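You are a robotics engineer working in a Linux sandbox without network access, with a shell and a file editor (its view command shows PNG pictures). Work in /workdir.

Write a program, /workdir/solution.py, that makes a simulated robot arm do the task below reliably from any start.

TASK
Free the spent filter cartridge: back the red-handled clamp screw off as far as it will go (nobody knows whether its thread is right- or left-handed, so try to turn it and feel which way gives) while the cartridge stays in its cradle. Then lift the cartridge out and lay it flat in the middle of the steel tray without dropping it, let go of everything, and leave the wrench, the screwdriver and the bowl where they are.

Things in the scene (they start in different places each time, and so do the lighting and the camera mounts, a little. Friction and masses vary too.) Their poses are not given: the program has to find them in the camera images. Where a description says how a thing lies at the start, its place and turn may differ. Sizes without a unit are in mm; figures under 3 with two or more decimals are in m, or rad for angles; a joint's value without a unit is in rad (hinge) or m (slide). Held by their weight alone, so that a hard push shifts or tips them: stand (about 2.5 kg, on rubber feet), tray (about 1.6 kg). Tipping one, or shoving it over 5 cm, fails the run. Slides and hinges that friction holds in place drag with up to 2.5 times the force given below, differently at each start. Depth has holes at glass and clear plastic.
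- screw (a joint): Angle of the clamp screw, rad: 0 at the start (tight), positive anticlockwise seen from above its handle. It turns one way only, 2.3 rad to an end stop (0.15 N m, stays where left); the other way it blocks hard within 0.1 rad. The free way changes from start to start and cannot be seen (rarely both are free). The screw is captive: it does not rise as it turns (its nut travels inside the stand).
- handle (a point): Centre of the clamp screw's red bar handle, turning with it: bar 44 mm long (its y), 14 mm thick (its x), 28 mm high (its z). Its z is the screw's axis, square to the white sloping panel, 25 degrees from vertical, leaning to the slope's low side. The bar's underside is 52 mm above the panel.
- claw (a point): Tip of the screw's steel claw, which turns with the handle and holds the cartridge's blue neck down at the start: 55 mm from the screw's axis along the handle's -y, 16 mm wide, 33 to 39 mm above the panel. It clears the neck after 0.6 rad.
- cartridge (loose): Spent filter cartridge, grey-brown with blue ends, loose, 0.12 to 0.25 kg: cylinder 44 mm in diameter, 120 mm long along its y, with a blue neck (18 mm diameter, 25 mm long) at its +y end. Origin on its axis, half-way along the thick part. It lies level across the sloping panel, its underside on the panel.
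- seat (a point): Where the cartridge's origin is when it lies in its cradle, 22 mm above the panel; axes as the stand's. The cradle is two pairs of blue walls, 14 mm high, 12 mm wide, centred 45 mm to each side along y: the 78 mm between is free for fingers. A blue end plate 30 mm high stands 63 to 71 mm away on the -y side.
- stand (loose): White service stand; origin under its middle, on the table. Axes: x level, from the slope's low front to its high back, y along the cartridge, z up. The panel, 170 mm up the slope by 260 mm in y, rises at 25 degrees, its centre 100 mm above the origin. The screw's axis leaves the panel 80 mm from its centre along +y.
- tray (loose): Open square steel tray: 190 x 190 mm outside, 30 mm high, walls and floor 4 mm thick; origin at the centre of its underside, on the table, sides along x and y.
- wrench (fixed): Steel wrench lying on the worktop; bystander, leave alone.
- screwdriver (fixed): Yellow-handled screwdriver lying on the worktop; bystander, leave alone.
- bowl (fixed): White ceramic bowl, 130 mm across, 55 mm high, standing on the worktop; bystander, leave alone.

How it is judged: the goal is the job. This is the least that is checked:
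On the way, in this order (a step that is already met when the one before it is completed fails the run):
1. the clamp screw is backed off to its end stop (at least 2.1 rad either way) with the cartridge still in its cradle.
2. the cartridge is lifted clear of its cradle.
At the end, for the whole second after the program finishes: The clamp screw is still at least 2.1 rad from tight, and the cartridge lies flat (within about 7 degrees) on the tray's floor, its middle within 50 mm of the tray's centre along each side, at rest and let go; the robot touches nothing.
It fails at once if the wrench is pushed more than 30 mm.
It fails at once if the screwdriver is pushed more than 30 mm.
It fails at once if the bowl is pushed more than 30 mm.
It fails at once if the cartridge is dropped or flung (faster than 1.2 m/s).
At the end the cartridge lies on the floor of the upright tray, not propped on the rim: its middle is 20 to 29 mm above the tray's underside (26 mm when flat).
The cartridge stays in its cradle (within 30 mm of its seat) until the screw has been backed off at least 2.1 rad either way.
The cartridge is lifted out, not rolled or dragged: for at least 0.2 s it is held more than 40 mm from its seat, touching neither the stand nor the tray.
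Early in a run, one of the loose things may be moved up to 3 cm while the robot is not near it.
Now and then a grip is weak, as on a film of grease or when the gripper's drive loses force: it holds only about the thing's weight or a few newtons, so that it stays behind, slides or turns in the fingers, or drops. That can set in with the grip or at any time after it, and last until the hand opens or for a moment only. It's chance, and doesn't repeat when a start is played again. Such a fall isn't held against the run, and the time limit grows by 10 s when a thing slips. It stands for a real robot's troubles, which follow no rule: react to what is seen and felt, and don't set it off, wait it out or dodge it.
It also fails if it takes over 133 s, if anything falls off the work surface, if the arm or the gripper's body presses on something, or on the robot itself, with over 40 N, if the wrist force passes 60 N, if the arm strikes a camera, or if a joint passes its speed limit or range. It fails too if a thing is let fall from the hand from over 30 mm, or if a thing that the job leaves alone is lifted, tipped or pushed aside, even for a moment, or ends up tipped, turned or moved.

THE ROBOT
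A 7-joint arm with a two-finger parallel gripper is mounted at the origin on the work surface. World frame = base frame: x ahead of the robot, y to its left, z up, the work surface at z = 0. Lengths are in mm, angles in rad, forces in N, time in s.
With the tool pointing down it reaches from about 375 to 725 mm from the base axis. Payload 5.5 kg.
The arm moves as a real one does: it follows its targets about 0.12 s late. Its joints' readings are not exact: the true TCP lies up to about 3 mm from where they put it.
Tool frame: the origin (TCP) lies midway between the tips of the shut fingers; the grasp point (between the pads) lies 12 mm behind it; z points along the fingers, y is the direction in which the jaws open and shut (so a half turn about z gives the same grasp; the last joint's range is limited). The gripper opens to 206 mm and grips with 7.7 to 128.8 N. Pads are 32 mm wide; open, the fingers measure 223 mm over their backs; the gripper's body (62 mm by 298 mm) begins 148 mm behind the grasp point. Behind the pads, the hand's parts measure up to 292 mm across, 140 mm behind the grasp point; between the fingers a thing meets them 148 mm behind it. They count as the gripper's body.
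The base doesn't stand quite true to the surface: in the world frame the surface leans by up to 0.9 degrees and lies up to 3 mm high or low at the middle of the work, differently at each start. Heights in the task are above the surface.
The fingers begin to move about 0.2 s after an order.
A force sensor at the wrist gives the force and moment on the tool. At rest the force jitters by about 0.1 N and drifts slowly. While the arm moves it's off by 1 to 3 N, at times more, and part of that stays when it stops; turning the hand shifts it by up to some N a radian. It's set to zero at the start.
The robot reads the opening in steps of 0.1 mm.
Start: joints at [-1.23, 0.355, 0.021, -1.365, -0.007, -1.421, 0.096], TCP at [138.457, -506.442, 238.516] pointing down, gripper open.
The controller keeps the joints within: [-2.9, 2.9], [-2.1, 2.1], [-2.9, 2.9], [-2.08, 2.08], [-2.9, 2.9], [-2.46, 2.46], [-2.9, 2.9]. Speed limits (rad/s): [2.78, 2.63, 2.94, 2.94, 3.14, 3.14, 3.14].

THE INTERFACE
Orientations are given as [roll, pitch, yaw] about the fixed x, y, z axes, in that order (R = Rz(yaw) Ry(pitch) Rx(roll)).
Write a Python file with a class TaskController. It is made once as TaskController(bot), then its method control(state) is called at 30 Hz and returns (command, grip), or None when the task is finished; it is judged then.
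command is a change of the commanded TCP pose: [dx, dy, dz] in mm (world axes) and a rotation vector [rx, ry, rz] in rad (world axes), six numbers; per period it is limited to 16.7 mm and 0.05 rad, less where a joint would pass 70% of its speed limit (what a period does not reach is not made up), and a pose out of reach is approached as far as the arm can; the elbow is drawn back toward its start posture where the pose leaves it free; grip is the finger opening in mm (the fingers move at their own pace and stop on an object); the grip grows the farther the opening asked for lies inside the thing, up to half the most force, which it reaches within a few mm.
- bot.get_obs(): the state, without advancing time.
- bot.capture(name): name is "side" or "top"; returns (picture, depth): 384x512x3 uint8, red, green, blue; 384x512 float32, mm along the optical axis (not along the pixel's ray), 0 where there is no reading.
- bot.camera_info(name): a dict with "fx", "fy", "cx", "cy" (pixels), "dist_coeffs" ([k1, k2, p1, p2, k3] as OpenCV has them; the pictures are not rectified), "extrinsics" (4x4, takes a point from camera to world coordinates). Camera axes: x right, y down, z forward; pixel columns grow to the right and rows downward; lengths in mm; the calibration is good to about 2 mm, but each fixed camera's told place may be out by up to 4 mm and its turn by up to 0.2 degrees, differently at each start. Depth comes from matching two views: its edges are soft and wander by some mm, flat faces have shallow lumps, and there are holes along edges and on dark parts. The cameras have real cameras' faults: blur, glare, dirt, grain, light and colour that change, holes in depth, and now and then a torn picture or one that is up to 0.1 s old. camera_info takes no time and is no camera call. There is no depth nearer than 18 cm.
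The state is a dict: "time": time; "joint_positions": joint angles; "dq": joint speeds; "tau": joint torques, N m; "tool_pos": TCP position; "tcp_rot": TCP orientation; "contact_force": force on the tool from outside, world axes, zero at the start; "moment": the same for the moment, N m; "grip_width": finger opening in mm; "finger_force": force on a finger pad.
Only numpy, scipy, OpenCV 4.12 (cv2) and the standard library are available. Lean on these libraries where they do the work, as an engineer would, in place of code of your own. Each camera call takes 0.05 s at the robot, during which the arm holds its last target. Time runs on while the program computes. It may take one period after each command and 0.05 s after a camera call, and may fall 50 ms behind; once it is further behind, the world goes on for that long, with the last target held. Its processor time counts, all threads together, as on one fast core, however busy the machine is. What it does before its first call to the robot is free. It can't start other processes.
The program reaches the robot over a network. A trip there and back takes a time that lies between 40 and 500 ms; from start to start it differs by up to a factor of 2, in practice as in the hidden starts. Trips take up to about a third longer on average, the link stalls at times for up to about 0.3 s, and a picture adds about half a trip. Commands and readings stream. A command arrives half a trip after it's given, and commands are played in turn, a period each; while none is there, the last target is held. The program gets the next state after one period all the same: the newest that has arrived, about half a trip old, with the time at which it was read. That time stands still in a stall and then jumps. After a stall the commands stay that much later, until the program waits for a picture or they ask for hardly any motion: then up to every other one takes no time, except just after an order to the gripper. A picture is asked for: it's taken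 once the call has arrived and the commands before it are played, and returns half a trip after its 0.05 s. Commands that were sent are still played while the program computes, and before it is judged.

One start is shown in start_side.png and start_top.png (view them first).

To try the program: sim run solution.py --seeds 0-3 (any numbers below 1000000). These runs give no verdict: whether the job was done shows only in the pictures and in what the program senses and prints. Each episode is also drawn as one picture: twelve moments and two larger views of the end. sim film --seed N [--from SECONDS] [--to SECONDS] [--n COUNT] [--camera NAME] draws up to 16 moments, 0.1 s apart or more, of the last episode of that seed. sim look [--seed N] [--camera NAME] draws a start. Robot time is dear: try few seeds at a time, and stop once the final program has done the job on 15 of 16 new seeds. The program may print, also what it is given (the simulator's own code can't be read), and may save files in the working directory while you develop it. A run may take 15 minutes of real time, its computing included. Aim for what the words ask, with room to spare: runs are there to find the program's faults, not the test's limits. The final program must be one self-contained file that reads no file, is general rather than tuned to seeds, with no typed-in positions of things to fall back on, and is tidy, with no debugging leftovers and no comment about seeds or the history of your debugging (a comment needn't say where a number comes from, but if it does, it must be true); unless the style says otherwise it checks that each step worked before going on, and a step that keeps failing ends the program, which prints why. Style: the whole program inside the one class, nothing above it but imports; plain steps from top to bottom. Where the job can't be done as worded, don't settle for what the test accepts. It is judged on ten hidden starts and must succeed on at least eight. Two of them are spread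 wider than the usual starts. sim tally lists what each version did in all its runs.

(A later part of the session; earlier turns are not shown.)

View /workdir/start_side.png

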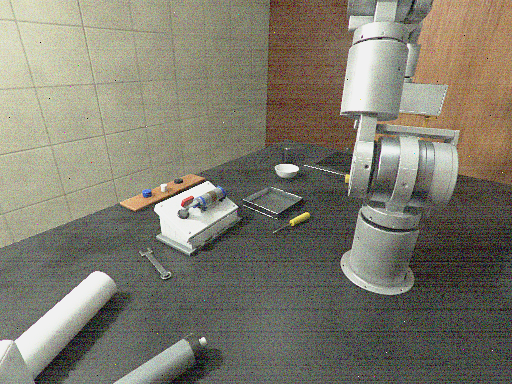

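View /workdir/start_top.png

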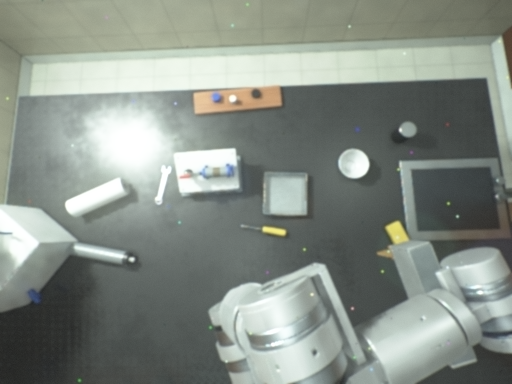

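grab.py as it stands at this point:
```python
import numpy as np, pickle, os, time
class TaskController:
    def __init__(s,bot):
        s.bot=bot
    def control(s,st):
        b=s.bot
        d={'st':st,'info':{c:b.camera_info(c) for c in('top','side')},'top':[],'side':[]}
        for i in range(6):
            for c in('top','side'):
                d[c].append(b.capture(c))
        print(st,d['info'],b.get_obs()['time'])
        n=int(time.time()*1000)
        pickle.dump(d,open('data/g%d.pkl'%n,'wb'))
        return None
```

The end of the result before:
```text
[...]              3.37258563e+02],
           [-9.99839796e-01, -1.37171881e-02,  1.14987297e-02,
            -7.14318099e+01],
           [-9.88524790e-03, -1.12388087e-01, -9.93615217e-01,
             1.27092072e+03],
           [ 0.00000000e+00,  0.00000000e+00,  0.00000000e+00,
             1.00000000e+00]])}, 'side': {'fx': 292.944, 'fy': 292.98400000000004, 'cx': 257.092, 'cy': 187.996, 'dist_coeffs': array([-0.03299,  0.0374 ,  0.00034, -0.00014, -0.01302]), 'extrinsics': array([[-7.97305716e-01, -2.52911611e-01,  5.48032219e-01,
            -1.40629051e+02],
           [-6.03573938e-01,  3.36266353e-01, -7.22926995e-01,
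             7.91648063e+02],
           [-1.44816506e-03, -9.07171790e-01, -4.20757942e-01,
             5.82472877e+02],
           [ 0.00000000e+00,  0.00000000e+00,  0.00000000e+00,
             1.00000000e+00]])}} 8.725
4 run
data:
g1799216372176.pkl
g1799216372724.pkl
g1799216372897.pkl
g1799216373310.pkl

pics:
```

```bash
cd /workdir; cat > v.py <<'E'
import numpy as np,cv2,pickle,glob,sys
fs=sorted(glob.glob('data/g*.pkl'))
rows=[]
for f in fs:
    d=pickle.load(open(f,'rb'))
    rows.append(np.hstack([d['top'][0][0],d['side'][0][0]])[:,:,::-1])
cv2.imwrite('a.png',np.vstack(rows))
def cloud(dep,info):
    v,u=np.mgrid[:384,:512]
    K=np.array([[info['fx'],0,info['cx']],[0,info['fy'],info['cy']],[0,0,1]])
    n=cv2.undistortPoints(np.stack([u,v],-1).reshape(-1,1,2).astype(np.float32),K,info['dist_coeffs']).reshape(384,512,2)
    P=np.dstack([n*dep[...,None],dep]);T=info['extrinsics']
    return P@T[:3,:3].T+T[:3,3]
rows=[]
for f in fs:
    d=pickle.load(open(f,'rb'))
    r=[]
    for c,(x0,y0) in(('top',(140,110)),('side',(130,140))):
        im,dep=d[c][0]
        W=cloud(dep,d['info'][c])
        h=cv2.applyColorMap(np.clip((W[...,2]+10)*1.3,0,255).astype(np.uint8),cv2.COLORMAP_TURBO);h[dep==0]=0
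        r.append(np.hstack([cv2.resize(a[y0:y0+130,x0:x0+200],None,fx=4,fy=4,interpolation=cv2.INTER_NEAREST) for a in(im[:,:,::-1],h)]))
    cv2.imwrite('b%d.png'%fs.index(f),np.vstack(r))
E
python3 v.py
```

View /workdir/a.png

View /workdir/b0.png

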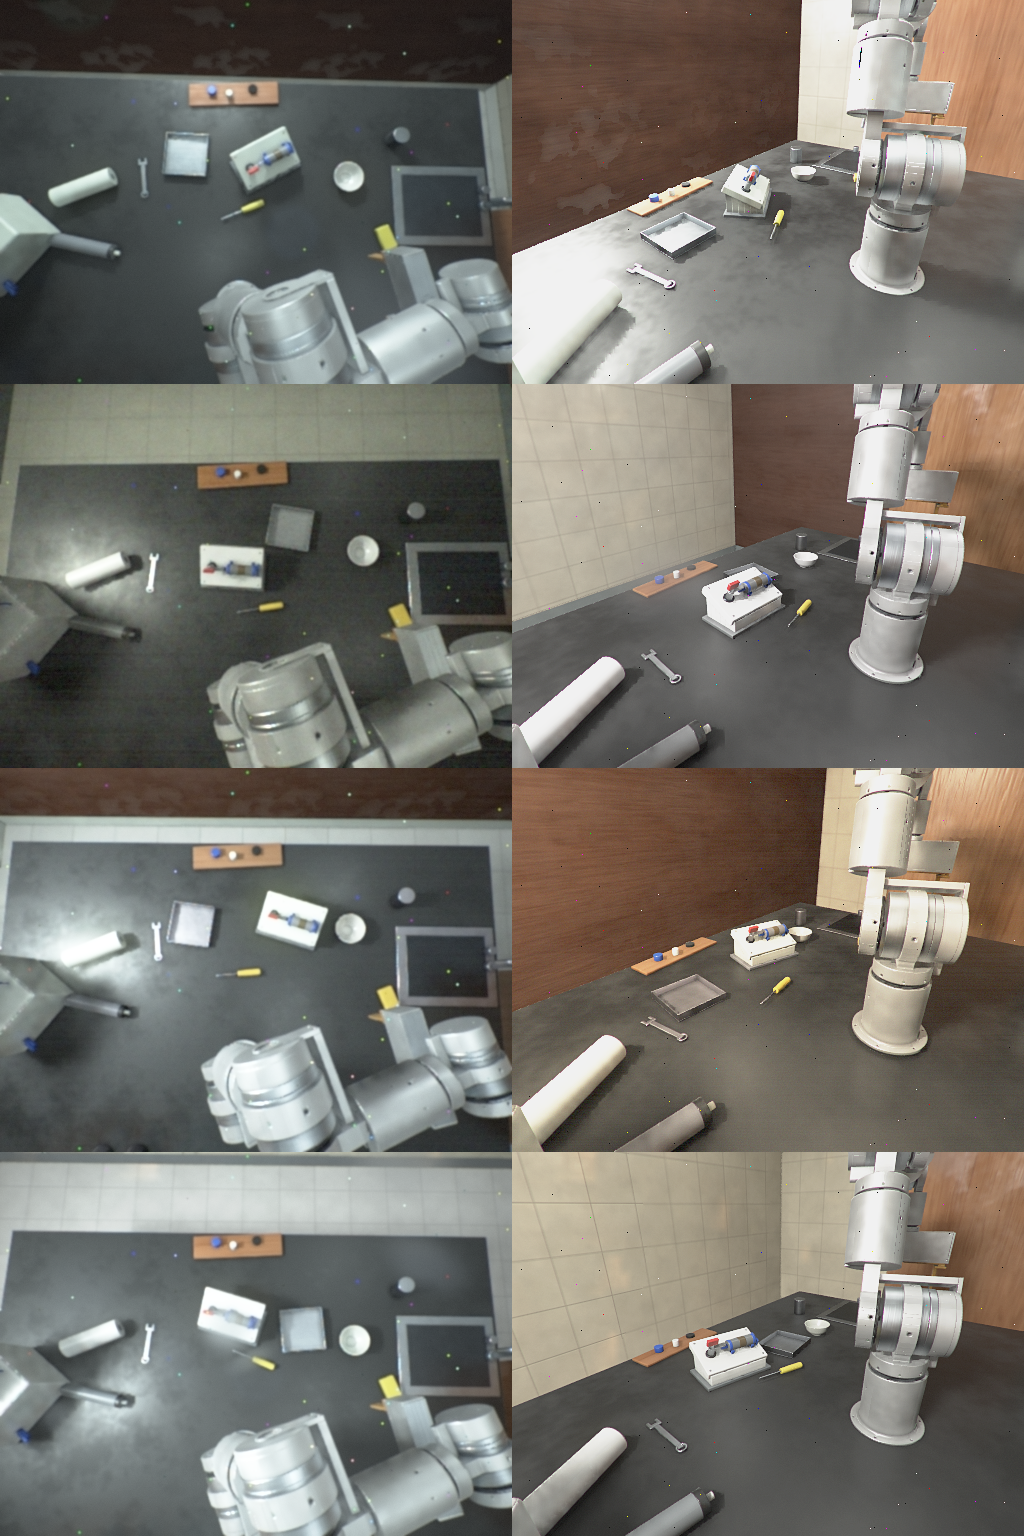

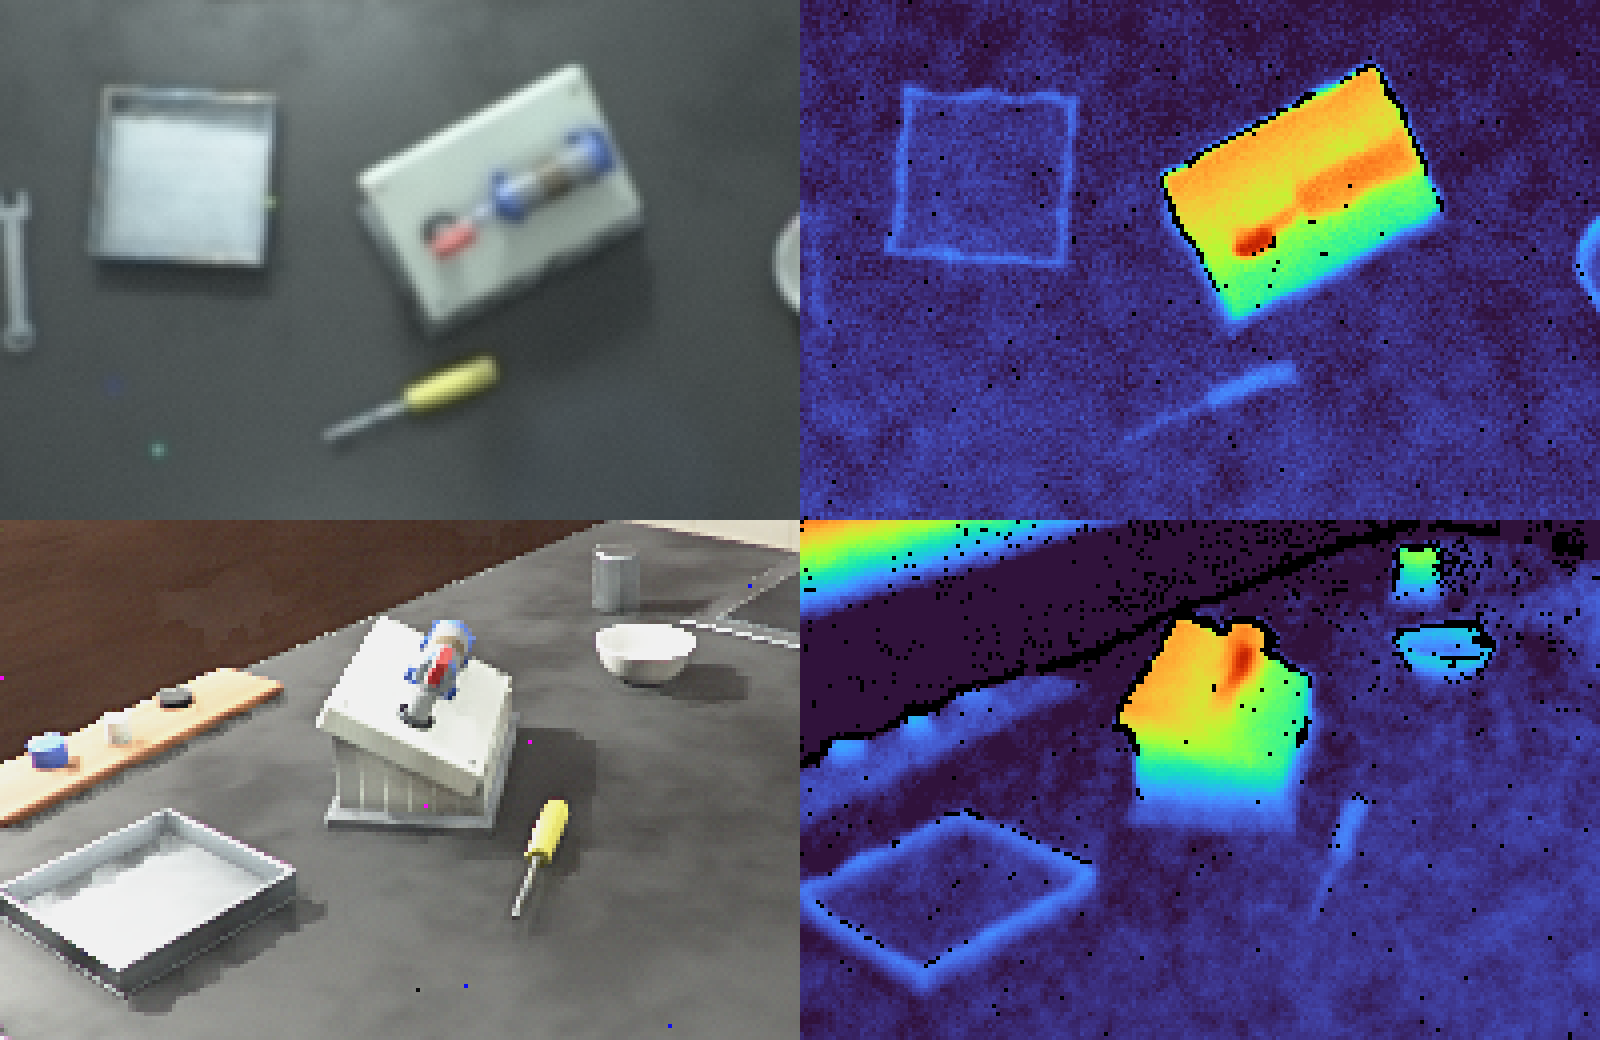

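```bash
cd /workdir; sed -i 's/range(6)/range(2)/; /print(st/d' grab.py; sim run grab.py --seeds 4-15 | grep -v peaks | tr '\n' ' '
cat > kin.py <<'E'
import numpy as np, pickle
from scipy.spatial.transform import Rotation as Ro
class TaskController:
    def __init__(s,bot):
        s.bot=bot; s.g=s.run(); s.log=[]; s.grip=206; s.caps=[]
    def control(s,st):
        s.st=st
        c=next(s.g,None)
        if c is None:
            pickle.dump((s.log,s.caps),open('data/kin.pkl','wb'));return None
        s.log.append((st,c,s.grip))
        return c,s.grip
    def mv(s,p,R,T):
        p0=s.st['tool_pos'];R0=Ro.from_euler('xyz',s.st['tcp_rot'])
        rv=(R*R0.inv()).as_rotvec();n=int(T*30)
        u=np.diff((1-np.cos(np.linspace(0,np.pi,n+1)))/2)
        for k in u: yield np.r_[(np.array(p)-p0)*k,rv*k]
        for i in range(25): yield np.zeros(6)
        print(np.round(s.st['tool_pos'],1),s.st['joint_positions'].round(2),s.st['contact_force'].round(1),s.st['moment'].round(2),s.st['grip_width'])
    def cap(s): s.caps.append([s.bot.capture(c) for c in('top','side')])
    def run(s):
        D=lambda y:Ro.from_euler('xyz',[np.pi,0,y])
        s.grip=60
        yield from s.mv([400,-330,290],D(-.7),2);s.cap()
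        s.grip=0
        yield from s.mv([500,0,290],Ro.from_euler('y',-.436)*D(-1.57),2.5);s.cap()
        s.grip=40
        yield from s.mv([450,100,270],Ro.from_euler('y',-.436)*D(0),2);s.cap()
        yield from s.mv([450,100,270],Ro.from_euler('y',-.436)*D(1.57),2);s.cap()
        yield from s.mv([400,350,290],D(.7),2);s.cap()
E
sim run kin.py --seeds 0; ls pics
```

```text
seed 4: ran (3.69 s) seed 5: ran (3.19 s) seed 6: ran (3.93 s) seed 7: ran (4.01 s) seed 8: ran (4.54 s) seed 9: ran (4.24 s) seed 10: ran (3.25 s) seed 11: ran (4.29 s) seed 12: ran (3.29 s) seed 13: ran (3.77 s) seed 14: ran (3.39 s) seed 15: ran (4.52 s) 12 run seed 0: ran (23.12 s)
  peaks (forces smoothed over 0.04 s; joint_speed as a share of its limit): {'wrist_N': 1.73, 'joint_speed': 0.37}
  printed:
    [ 398.5 -332.3  290.6] [-0.74  0.29  0.2  -1.31 -0.06 -1.55  0.15] [-2.6 -0.7 -0.2] [-0.07  0.13  0.01] 59.976
    [499.6   1.5 289.5] [-0.05 -0.17  0.18 -1.95 -0.03 -0.92  1.72] [ 0.9 -0.4  0.4] [-0.04  0.95 -0.  ] 0.441
    [452.1 100.  269.9] [ 0.55 -0.19 -0.01 -2.05 -0.28 -0.92  0.67] [-4.2 -2.1 -1.3] [-0.1   1.12  0.01] 39.984
    [449.8 100.3 270.4] [ 0.82 -0.16 -0.23 -2.01 -0.34 -0.94 -0.82] [-1.9 -7.4 -1. ] [-0.29  1.02 -0.03] 39.984
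    [400.3 350.1 289.6] [ 0.79  0.36  0.03 -1.22 -0.01 -1.57  0.11] [-4.7 -4.7  0.1] [-0.2   0.16  0.07] 39.984
seed 0 drawn, picture: /workdir/pics/film_17_0.png
1 run
film_17_0.png
```

View /workdir/pics/film_17_0.png

```bash
cd /workdir; cat > v2.py <<'E'
import numpy as np,cv2,pickle,glob
log,caps=pickle.load(open('data/kin.pkl','rb'))
cv2.imwrite('a.png',np.vstack([np.hstack([c[0][0],c[1][0]])[:,:,::-1] for c in caps]))
fs=sorted(glob.glob('data/g*.pkl'))
t=[cv2.resize(pickle.load(open(f,'rb'))['top'][0][0][60:270,120:400,::-1],None,fx=1.5,fy=1.5) for f in fs]
cv2.imwrite('b.png',np.vstack([np.hstack(t[i:i+4]) for i in range(0,16,4)]))
p=log[0][0]['tool_pos'].copy()
for i,(st,c,g) in enumerate(log[:190]):
    p=p+c[:3]
    if i%3==0:print(i,round(st['time'],2),p.round(1),st['tool_pos'].round(1),st['contact_force'].round(1),g,st['grip_width'],round(st['finger_force'],1))
E
python3 v2.py
```

View /workdir/a.png

View /workdir/b.png

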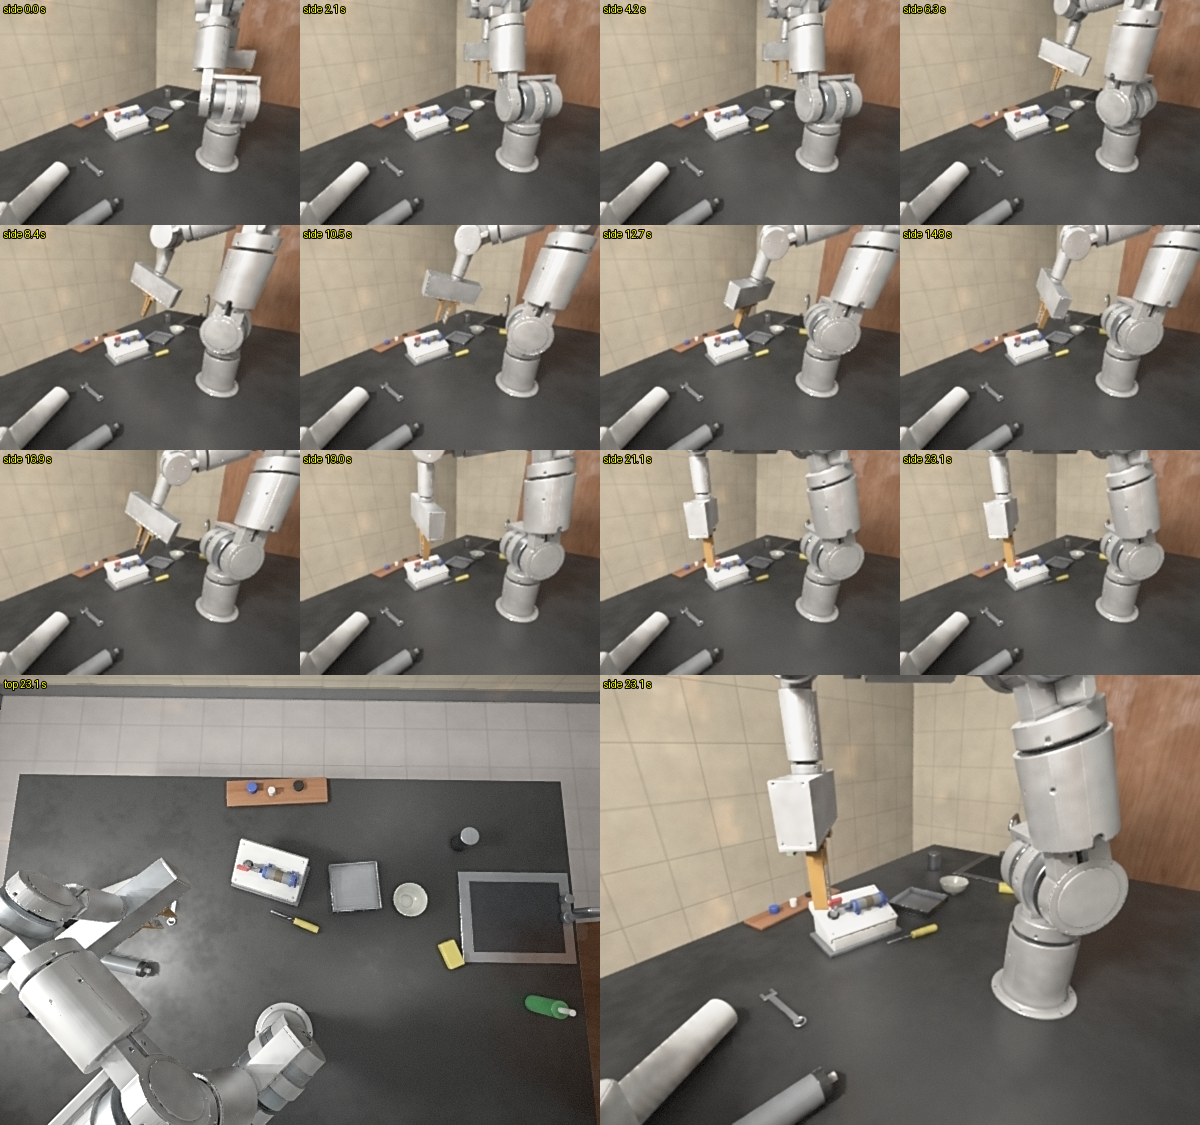

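```text
0 0.0 [ 138.6 -505.9  238.1] [ 138.4 -506.   238.1] [0. 0. 0.] 60 205.653 0.0
3 0.0 [ 141.2 -504.1  238.7] [ 138.4 -506.   238.1] [0. 0. 0.] 60 205.653 0.0
6 0.0 [ 147.1 -500.2  239.8] [ 138.4 -506.   238.1] [0. 0. 0.] 60 205.653 0.0
9 0.07 [ 155.9 -494.2  241.6] [ 138.4 -506.   238.1] [-0.   0.  -0.1] 60 205.653 0.0
12 0.18 [ 167.5 -486.4  243.9] [ 138.4 -506.   238.1] [ 0.1  0.1 -0. ] 60 205.653 0.0
15 0.28 [ 181.7 -476.9  246.7] [ 138.4 -506.   238.1] [ 0.  -0.2  0.1] 60 205.653 0.0
18 0.38 [ 197.9 -466.   249.9] [ 138.4 -506.   238.1] [-0.  -0.1  0.1] 60 205.653 0.0
21 0.48 [ 216.  -453.8  253.5] [ 140.  -505.4  238.4] [-1.2 -1.  -0.7] 60 198.597 0.0
24 0.57 [ 235.3 -440.8  257.3] [ 145.7 -502.   239.4] [-2.  -0.  -1.3] 60 177.87 0.0
27 0.68 [ 255.5 -427.2  261.3] [ 156.5 -495.5  241.4] [-1.4 -0.3 -0.3] 60 152.733 0.0
30 0.78 [ 276.  -413.4  265.4] [ 168.6 -486.9  244.1] [-2.   0.1  0.2] 60 127.15499999999999 0.0
33 0.88 [ 296.4 -399.7  269.4] [ 184.  -476.3  247.5] [-1.8 -0.7 -0.5] 60 99.372 0.0
36 0.98 [ 316.1 -386.5  273.4] [ 200.6 -465.   250.9] [-1.6 -0.5 -0.9] 60 73.794 0.0
39 1.08 [ 334.6 -374.   277. ] [ 218.9 -452.6  254.5] [-1.4  0.6  0. ] 60 61.739999999999995 0.0
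42 1.18 [ 351.5 -362.6  280.4] [ 238.4 -439.4  258.4] [-1.  -0.2 -0.3] 60 60.269999999999996 0.0
45 1.28 [ 366.4 -352.6  283.3] [ 258.5 -425.5  262.4] [-2.1 -0.   0.3] 60 59.976 0.0
48 1.38 [ 378.9 -344.2  285.8] [ 278.1 -410.4  265.4] [-0.9  1.3 -0.3] 60 59.976 0.0
51 1.48 [ 388.7 -337.6  287.8] [ 297.3 -395.3  268.2] [-1.6  0.6 -0.2] 60 59.976 0.0
54 1.58 [ 395.5 -333.   289.1] [ 316.9 -382.1  272.1] [-1.5  0.9 -0.3] 60 59.976 0.0
57 1.68 [ 399.3 -330.5  289.9] [ 335.6 -370.   276.9] [-2.   0.1 -0.4] 60 59.976 0.0
60 1.78 [ 400. -330.  290.] [ 352.6 -359.   282.2] [-3.1  1.  -0. ] 60 59.976 0.0
63 1.88 [ 400. -330.  290.] [ 367.8 -350.2  286.2] [-1.5  0.2 -0.1] 60 59.976 0.0
66 1.98 [ 400. -330.  290.] [ 379.5 -343.6  287.9] [-1.6 -0.1  0.2] 60 59.976 0.0
69 2.08 [ 400. -330.  290.] [ 389.8 -337.1  288.7] [-2.  -0.  -0.2] 60 59.976 0.0
72 2.18 [ 400. -330.  290.] [ 396.1 -332.9  289.4] [-2.3  0.4 -0.3] 60 59.976 0.0
75 2.28 [ 400. -330.  290.] [ 400.2 -330.1  290. ] [-2.3  0.4  0. ] 60 59.976 0.0
78 2.38 [ 400. -330.  290.] [ 401.9 -329.   290.2] [-1.9  0.2 -0.6] 60 59.976 0.0
81 2.48 [ 400. -330.  290.] [ 400.3 -330.4  290.4] [-2.7 -0.4 -0.6] 60 59.976 0.0
84 2.58 [ 400. -330.  290.] [ 398.7 -332.   290.6] [-2.4 -0.3 -0.2] 60 59.976 0.0
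87 4.11 [ 400.4 -328.7  290. ] [ 400.1 -330.4  290.4] [-2.4 -0.1 -0.3] 0 59.976 0.0
90 4.21 [ 401.6 -324.8  290. ] [ 400.1 -330.4  290.4] [-2.4 -0.3 -0.3] 0 59.976 0.0
93 4.31 [ 403.6 -318.3  290. ] [ 400.1 -330.4  290.4] [-2.3 -0.2 -0.4] 0 59.976 0.0
96 4.41 [ 406.3 -309.4  290. ] [ 400.1 -330.4  290.4] [-2.2 -0.1 -0.2] 0 59.976 0.0
99 4.5 [ 409.7 -298.3  289.9] [ 400.1 -330.4  290.4] [-2.3 -0.2 -0.2] 0 59.976 0.0
102 4.59 [ 413.8 -285.   289.9] [ 400.2 -330.3  290.4] [-2.5 -0.5 -0.3] 0 59.976 0.0
105 4.71 [ 418.4 -269.8  289.9] [ 401.  -328.3  290.2] [-2.7 -0.7  0.2] 0 58.212 0.0
108 4.81 [ 423.6 -252.9  289.9] [ 401.5 -324.2  289.4] [-3.  -1.  -0.3] 0 38.367 0.0
111 4.91 [ 429.1 -234.6  289.8] [ 403.5 -318.   288.8] [-1.9 -1.2 -0.5] 0 13.377 0.0
114 5.0 [ 435.1 -215.2  289.8] [ 405.9 -309.2  289. ] [-2.1 -1.  -0.3] 0 1.911 0.0
117 5.11 [ 441.2 -195.   289.7] [ 409.6 -296.7  289.7] [-3.2 -0.6 -0.5] 0 0.441 0.0
120 5.21 [ 447.6 -174.3  289.7] [ 413.8 -283.3  289.9] [-2.  -1.2 -0.3] 0 0.441 0.0
123 5.3 [ 453.9 -153.4  289.7] [ 418.1 -269.4  289.9] [-1.2 -0.5 -0.5] 0 0.441 0.0
126 5.41 [ 460.2 -132.7  289.6] [ 423.6 -251.2  289.7] [-2.2  0.3 -0.7] 0 0.441 0.0
129 5.5 [ 466.4 -112.5  289.6] [ 428.6 -234.4  289.7] [-2.2 -0.7 -0.1] 0 0.441 0.0
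132 5.61 [472.3 -93.1 289.5] [ 435.  -213.4  289.7] [-1.3  0.3  0.3] 0 0.441 0.0
135 5.71 [477.9 -74.8 289.5] [ 441.  -193.3  289.6] [-0.4 -1.   0.8] 0 0.441 0.0
138 5.81 [483.1 -57.9 289.5] [ 447.2 -172.6  289.6] [-0.5  0.1  0.4] 0 0.441 0.0
141 5.91 [487.7 -42.7 289.5] [ 453.1 -152.4  289.5] [-0.1 -0.   0.5] 0 0.441 0.0
144 6.01 [491.8 -29.4 289.4] [ 458.3 -133.6  289.5] [-0.7  0.   0.7] 0 0.441 0.0
147 6.1 [495.2 -18.2 289.4] [ 464.  -114.5  289.4] [-0.1  0.4  0.8] 0 0.441 0.0
150 6.21 [497.9  -9.4 289.4] [470.8 -91.4 289.2] [-0.5 -0.1  0.6] 0 0.441 0.0
153 6.31 [499.9  -2.9 289.4] [476.2 -73.3 289.1] [-0.7 -0.3  0.4] 0 0.441 0.0
156 6.4 [501.1   1.  289.4] [480.7 -57.9 289. ] [0.  0.2 0. ] 0 0.441 0.0
159 6.51 [501.5   2.3 289.4] [485.6 -41.5 288.8] [-0.8 -0.1  0.2] 0 0.441 0.0
162 6.59 [501.5   2.3 289.4] [488.8 -30.4 288.7] [0.3 0.  0.1] 0 0.441 0.0
165 6.71 [501.5   2.3 289.4] [492.7 -17.4 288.5] [1.4 0.5 0.9] 0 0.441 0.0
168 6.81 [501.5   2.3 289.4] [495.3  -8.7 288.4] [ 0.8 -0.1  0.4] 0 0.441 0.0
171 6.9 [501.5   2.3 289.4] [497.   -2.9 288.3] [0.5 0.2 1.8] 0 0.441 0.0
174 7.0 [501.5   2.3 289.4] [498.4   1.5 288.3] [ 0.3 -0.1  0.3] 0 0.441 0.0
177 7.11 [501.5   2.3 289.4] [500.    4.8 289.4] [0.9 1.1 0.9] 0 0.441 0.0
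180 7.2 [501.5   2.3 289.4] [499.7   3.9 289.9] [0.8 0.5 1. ] 0 0.441 0.0
183 7.3 [501.5   2.3 289.4] [499.1   1.9 289.5] [ 0.7 -0.7  0.2] 0 0.441 0.0
186 8.84 [501.3   2.6 289.3] [501.5   2.2 289.7] [ 1.3 -0.1  0.6] 40 0.441 0.0
189 8.94 [500.6   4.  289. ] [501.5   2.  289.8] [ 1.3 -0.3  0.5] 40 0.441 0.0
```

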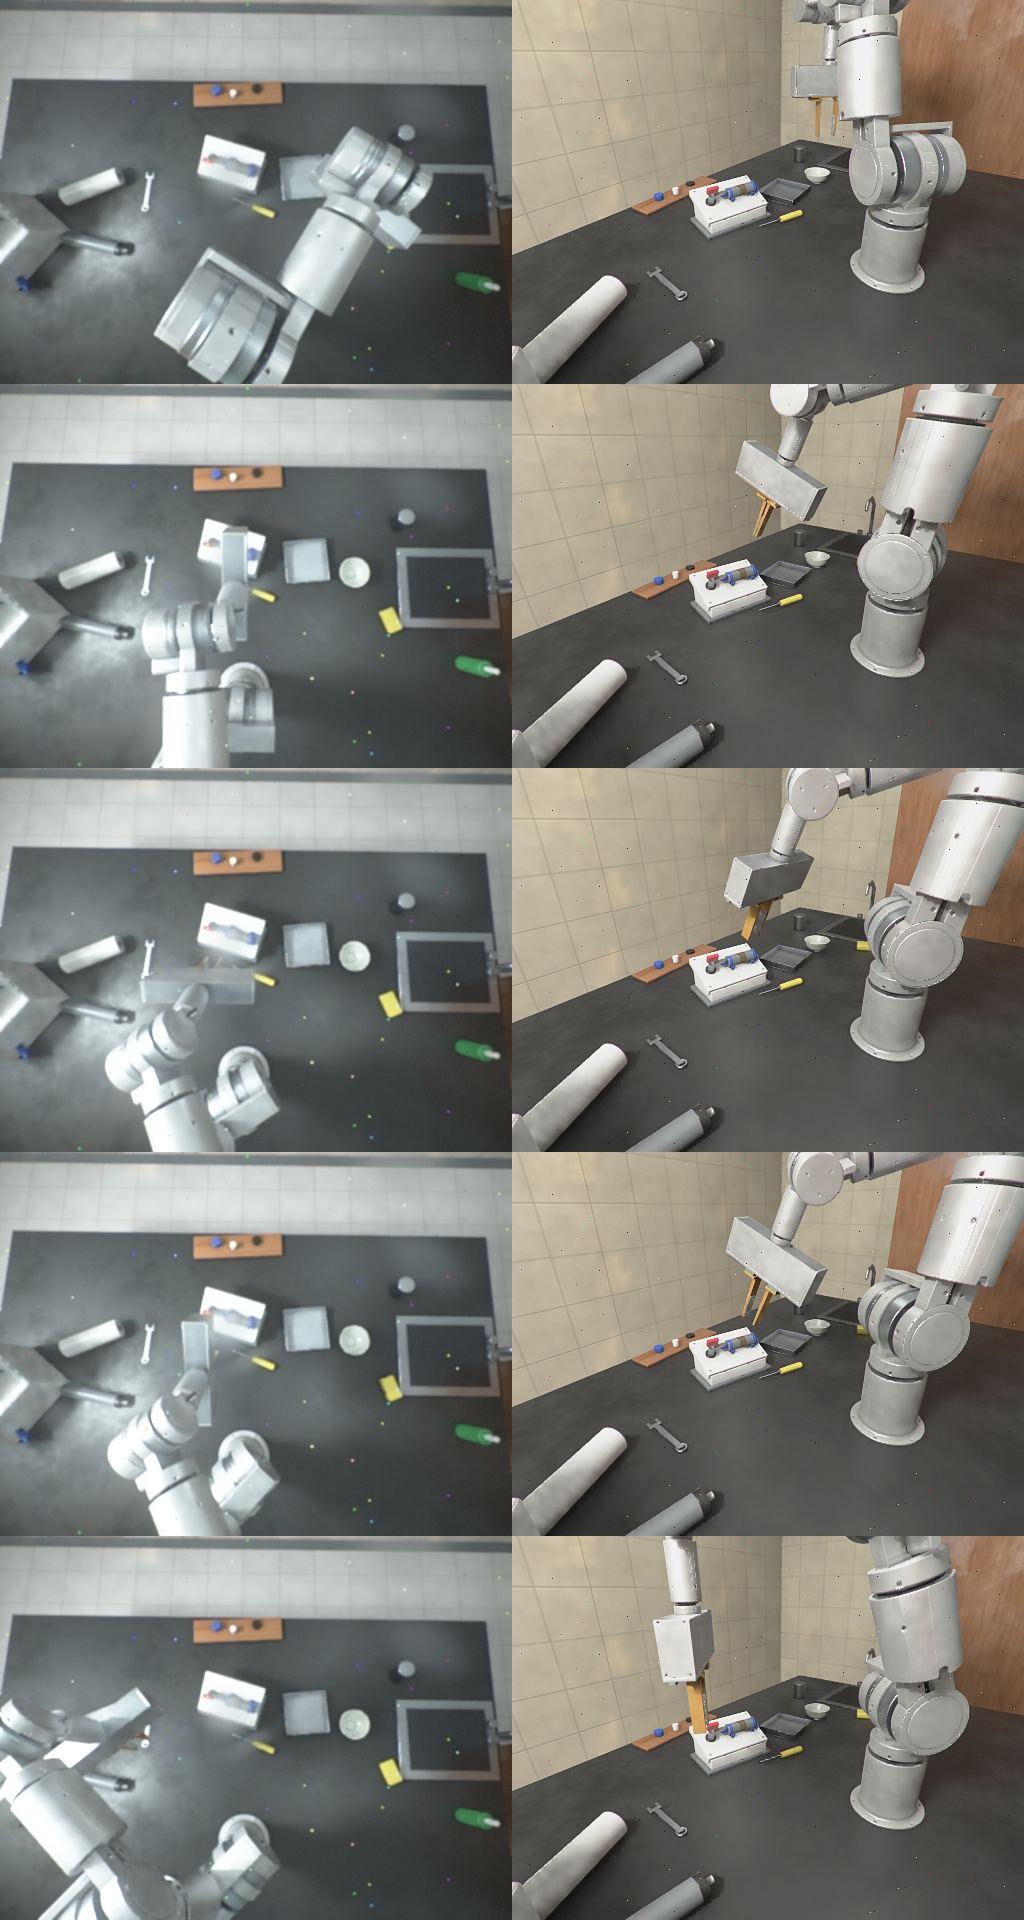

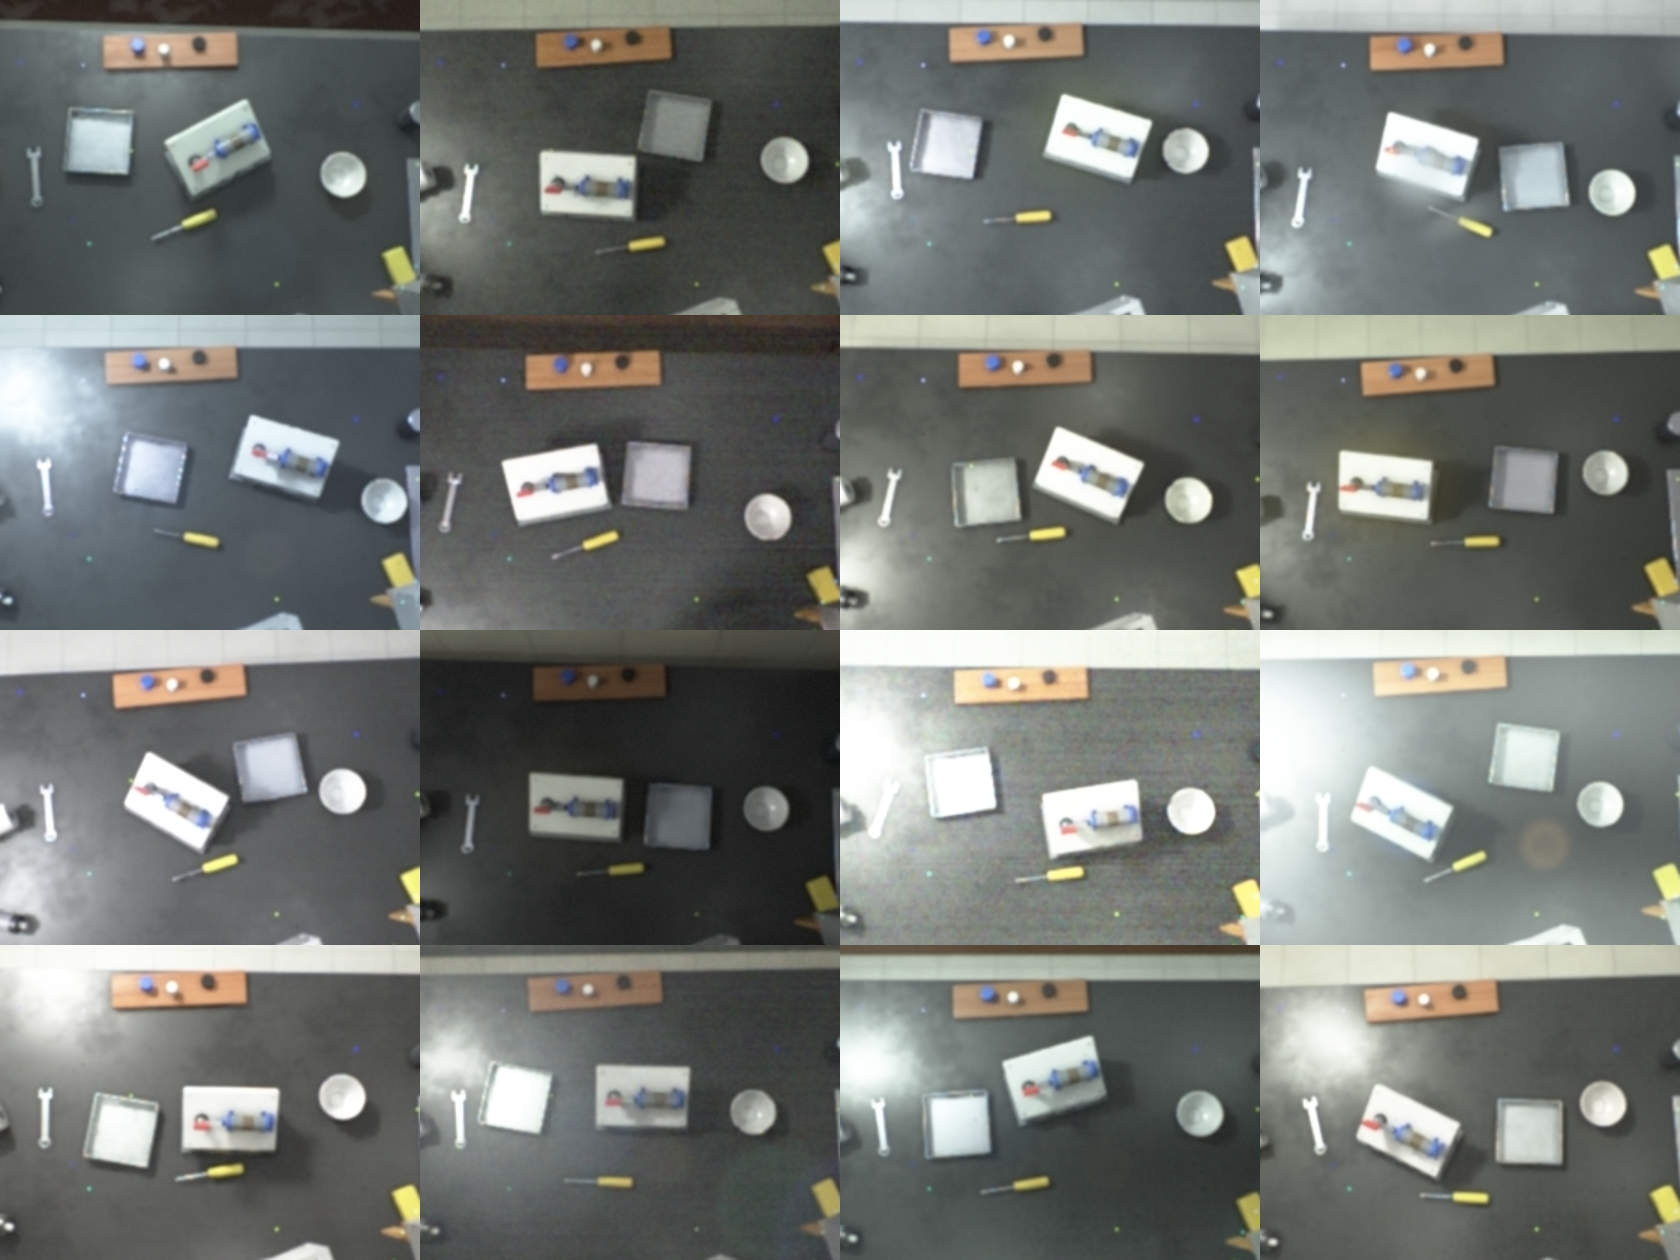

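```bash
cd /workdir; cat > fk.py <<'E'
import numpy as np,pickle
from scipy.spatial.transform import Rotation as Ro
from scipy.optimize import least_squares
import itertools
log,caps=pickle.load(open('data/kin.pkl','rb'))
Q=np.array([l[0]['joint_positions'] for l in log[::8]]);P=np.array([l[0]['tool_pos'] for l in log[::8]]);R=Ro.from_euler('xyz',[l[0]['tcp_rot'] for l in log[::8]])
def rots(Q,sg):
    r=Ro.identity(len(Q));out=[]
    for i in range(7):
        r=r*Ro.from_euler('zy'[i%2],Q[:,i]*sg[i]);out.append(r)
    return out
best=[]
for sg in itertools.product([1,-1],repeat=7):
    d=rots(Q,sg)[-1].inv()*R
    best.append(((d*d.mean().inv()).magnitude().mean(),sg,d.mean().as_euler('xyz')))
best.sort(key=lambda b:b[0]);print(best[:2])
o=rots(Q,best[0][1])
A=np.concatenate([np.tile(np.eye(3)[:,2:],(len(Q),1,1))]+[o[i].as_matrix() for i in(1,3,5)],2).reshape(-1,10)
x,res,rk,sv=np.linalg.lstsq(A,P.ravel(),rcond=None);print(x.round(1),np.abs(A@x-P.ravel()).max())
A=np.concatenate([np.tile(np.eye(3)[:,2:],(len(Q),1,1))]+[o[i].as_matrix()[:,:,1:] for i in(1,3,5)],2).reshape(-1,7)
x,res,rk,sv=np.linalg.lstsq(A,P.ravel(),rcond=None);print(x.round(1),np.abs(A@x-P.ravel()).max())
E
python3 fk.py
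cat > p0.py <<'E'
import numpy as np,cv2,pickle,glob
def cloud(dep,info):
    v,u=np.mgrid[:384,:512]
    K=np.array([[info['fx'],0,info['cx']],[0,info['fy'],info['cy']],[0,0,1]])
    n=cv2.undistortPoints(np.stack([u,v],-1).reshape(-1,1,2).astype(np.float32),K,info['dist_coeffs']).reshape(384,512,2)
    P=np.dstack([n*dep[...,None],dep]);T=info['extrinsics']
    return P@T[:3,:3].T+T[:3,3]
fs=sorted(glob.glob('data/g*.pkl'));t=[]
for f in fs:
    d=pickle.load(open(f,'rb'))
    im,dep=d['top'][0];W=cloud(dep,d['info']['top'])
    h=cv2.applyColorMap(np.clip((W[...,2]+15)*4,0,255).astype(np.uint8),cv2.COLORMAP_TURBO);h[dep==0]=0
    t.append(cv2.resize(h[60:270,120:400],None,fx=1.5,fy=1.5,interpolation=cv2.INTER_NEAREST))
    a,b=d['top'][0][1][200:240,180:330],d['top'][1][1][200:240,180:330];m=(a>0)&(b>0)
    print((a-b)[m].std().round(2),W[200:240,180:330,2][m].std().round(2),np.median(W[200:240,180:330,2][m]).round(1),end=' | ')
cv2.imwrite('b.png',np.vstack([np.hstack(t[i:i+4]) for i in range(0,16,4)]))
E
python3 p0.py
```

View /workdir/b.png

```text
[(np.float64(3.982736370473439e-16), (1, 1, 1, -1, 1, -1, 1), array([0.        , 0.        , 3.14159265])), (np.float64(0.2198329308445607), (1, 1, -1, -1, 1, -1, 1), array([ 0.02465973, -0.04213224,  3.09235183]))]
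[333.    0.   99.8 458.3  -0.  -82.7 365.4  -0.  -63.8 469.2] 6.821210263296962e-13
[333.   99.8 458.3 -82.7 365.4 -63.8 469.2] 5.115907697472721e-13
3.68 4.16 -1.3 | 3.78 11.67 2.2 | 3.78 4.61 -8.8 | 3.73 4.43 1.6 | 3.81 4.92 -1.9 | 3.65 4.19 0.2 | 3.77 4.76 2.1 | 3.77 4.31 1.1 | 3.89 6.37 2.0 | 3.82 4.8 1.9 | 3.84 15.04 4.1 | 3.94 13.25 -5.6 | 3.84 4.79 -4.5 | 3.79 4.12 5.1 | 3.76 4.52 -1.7 | 3.88 16.97 0.6 |
```

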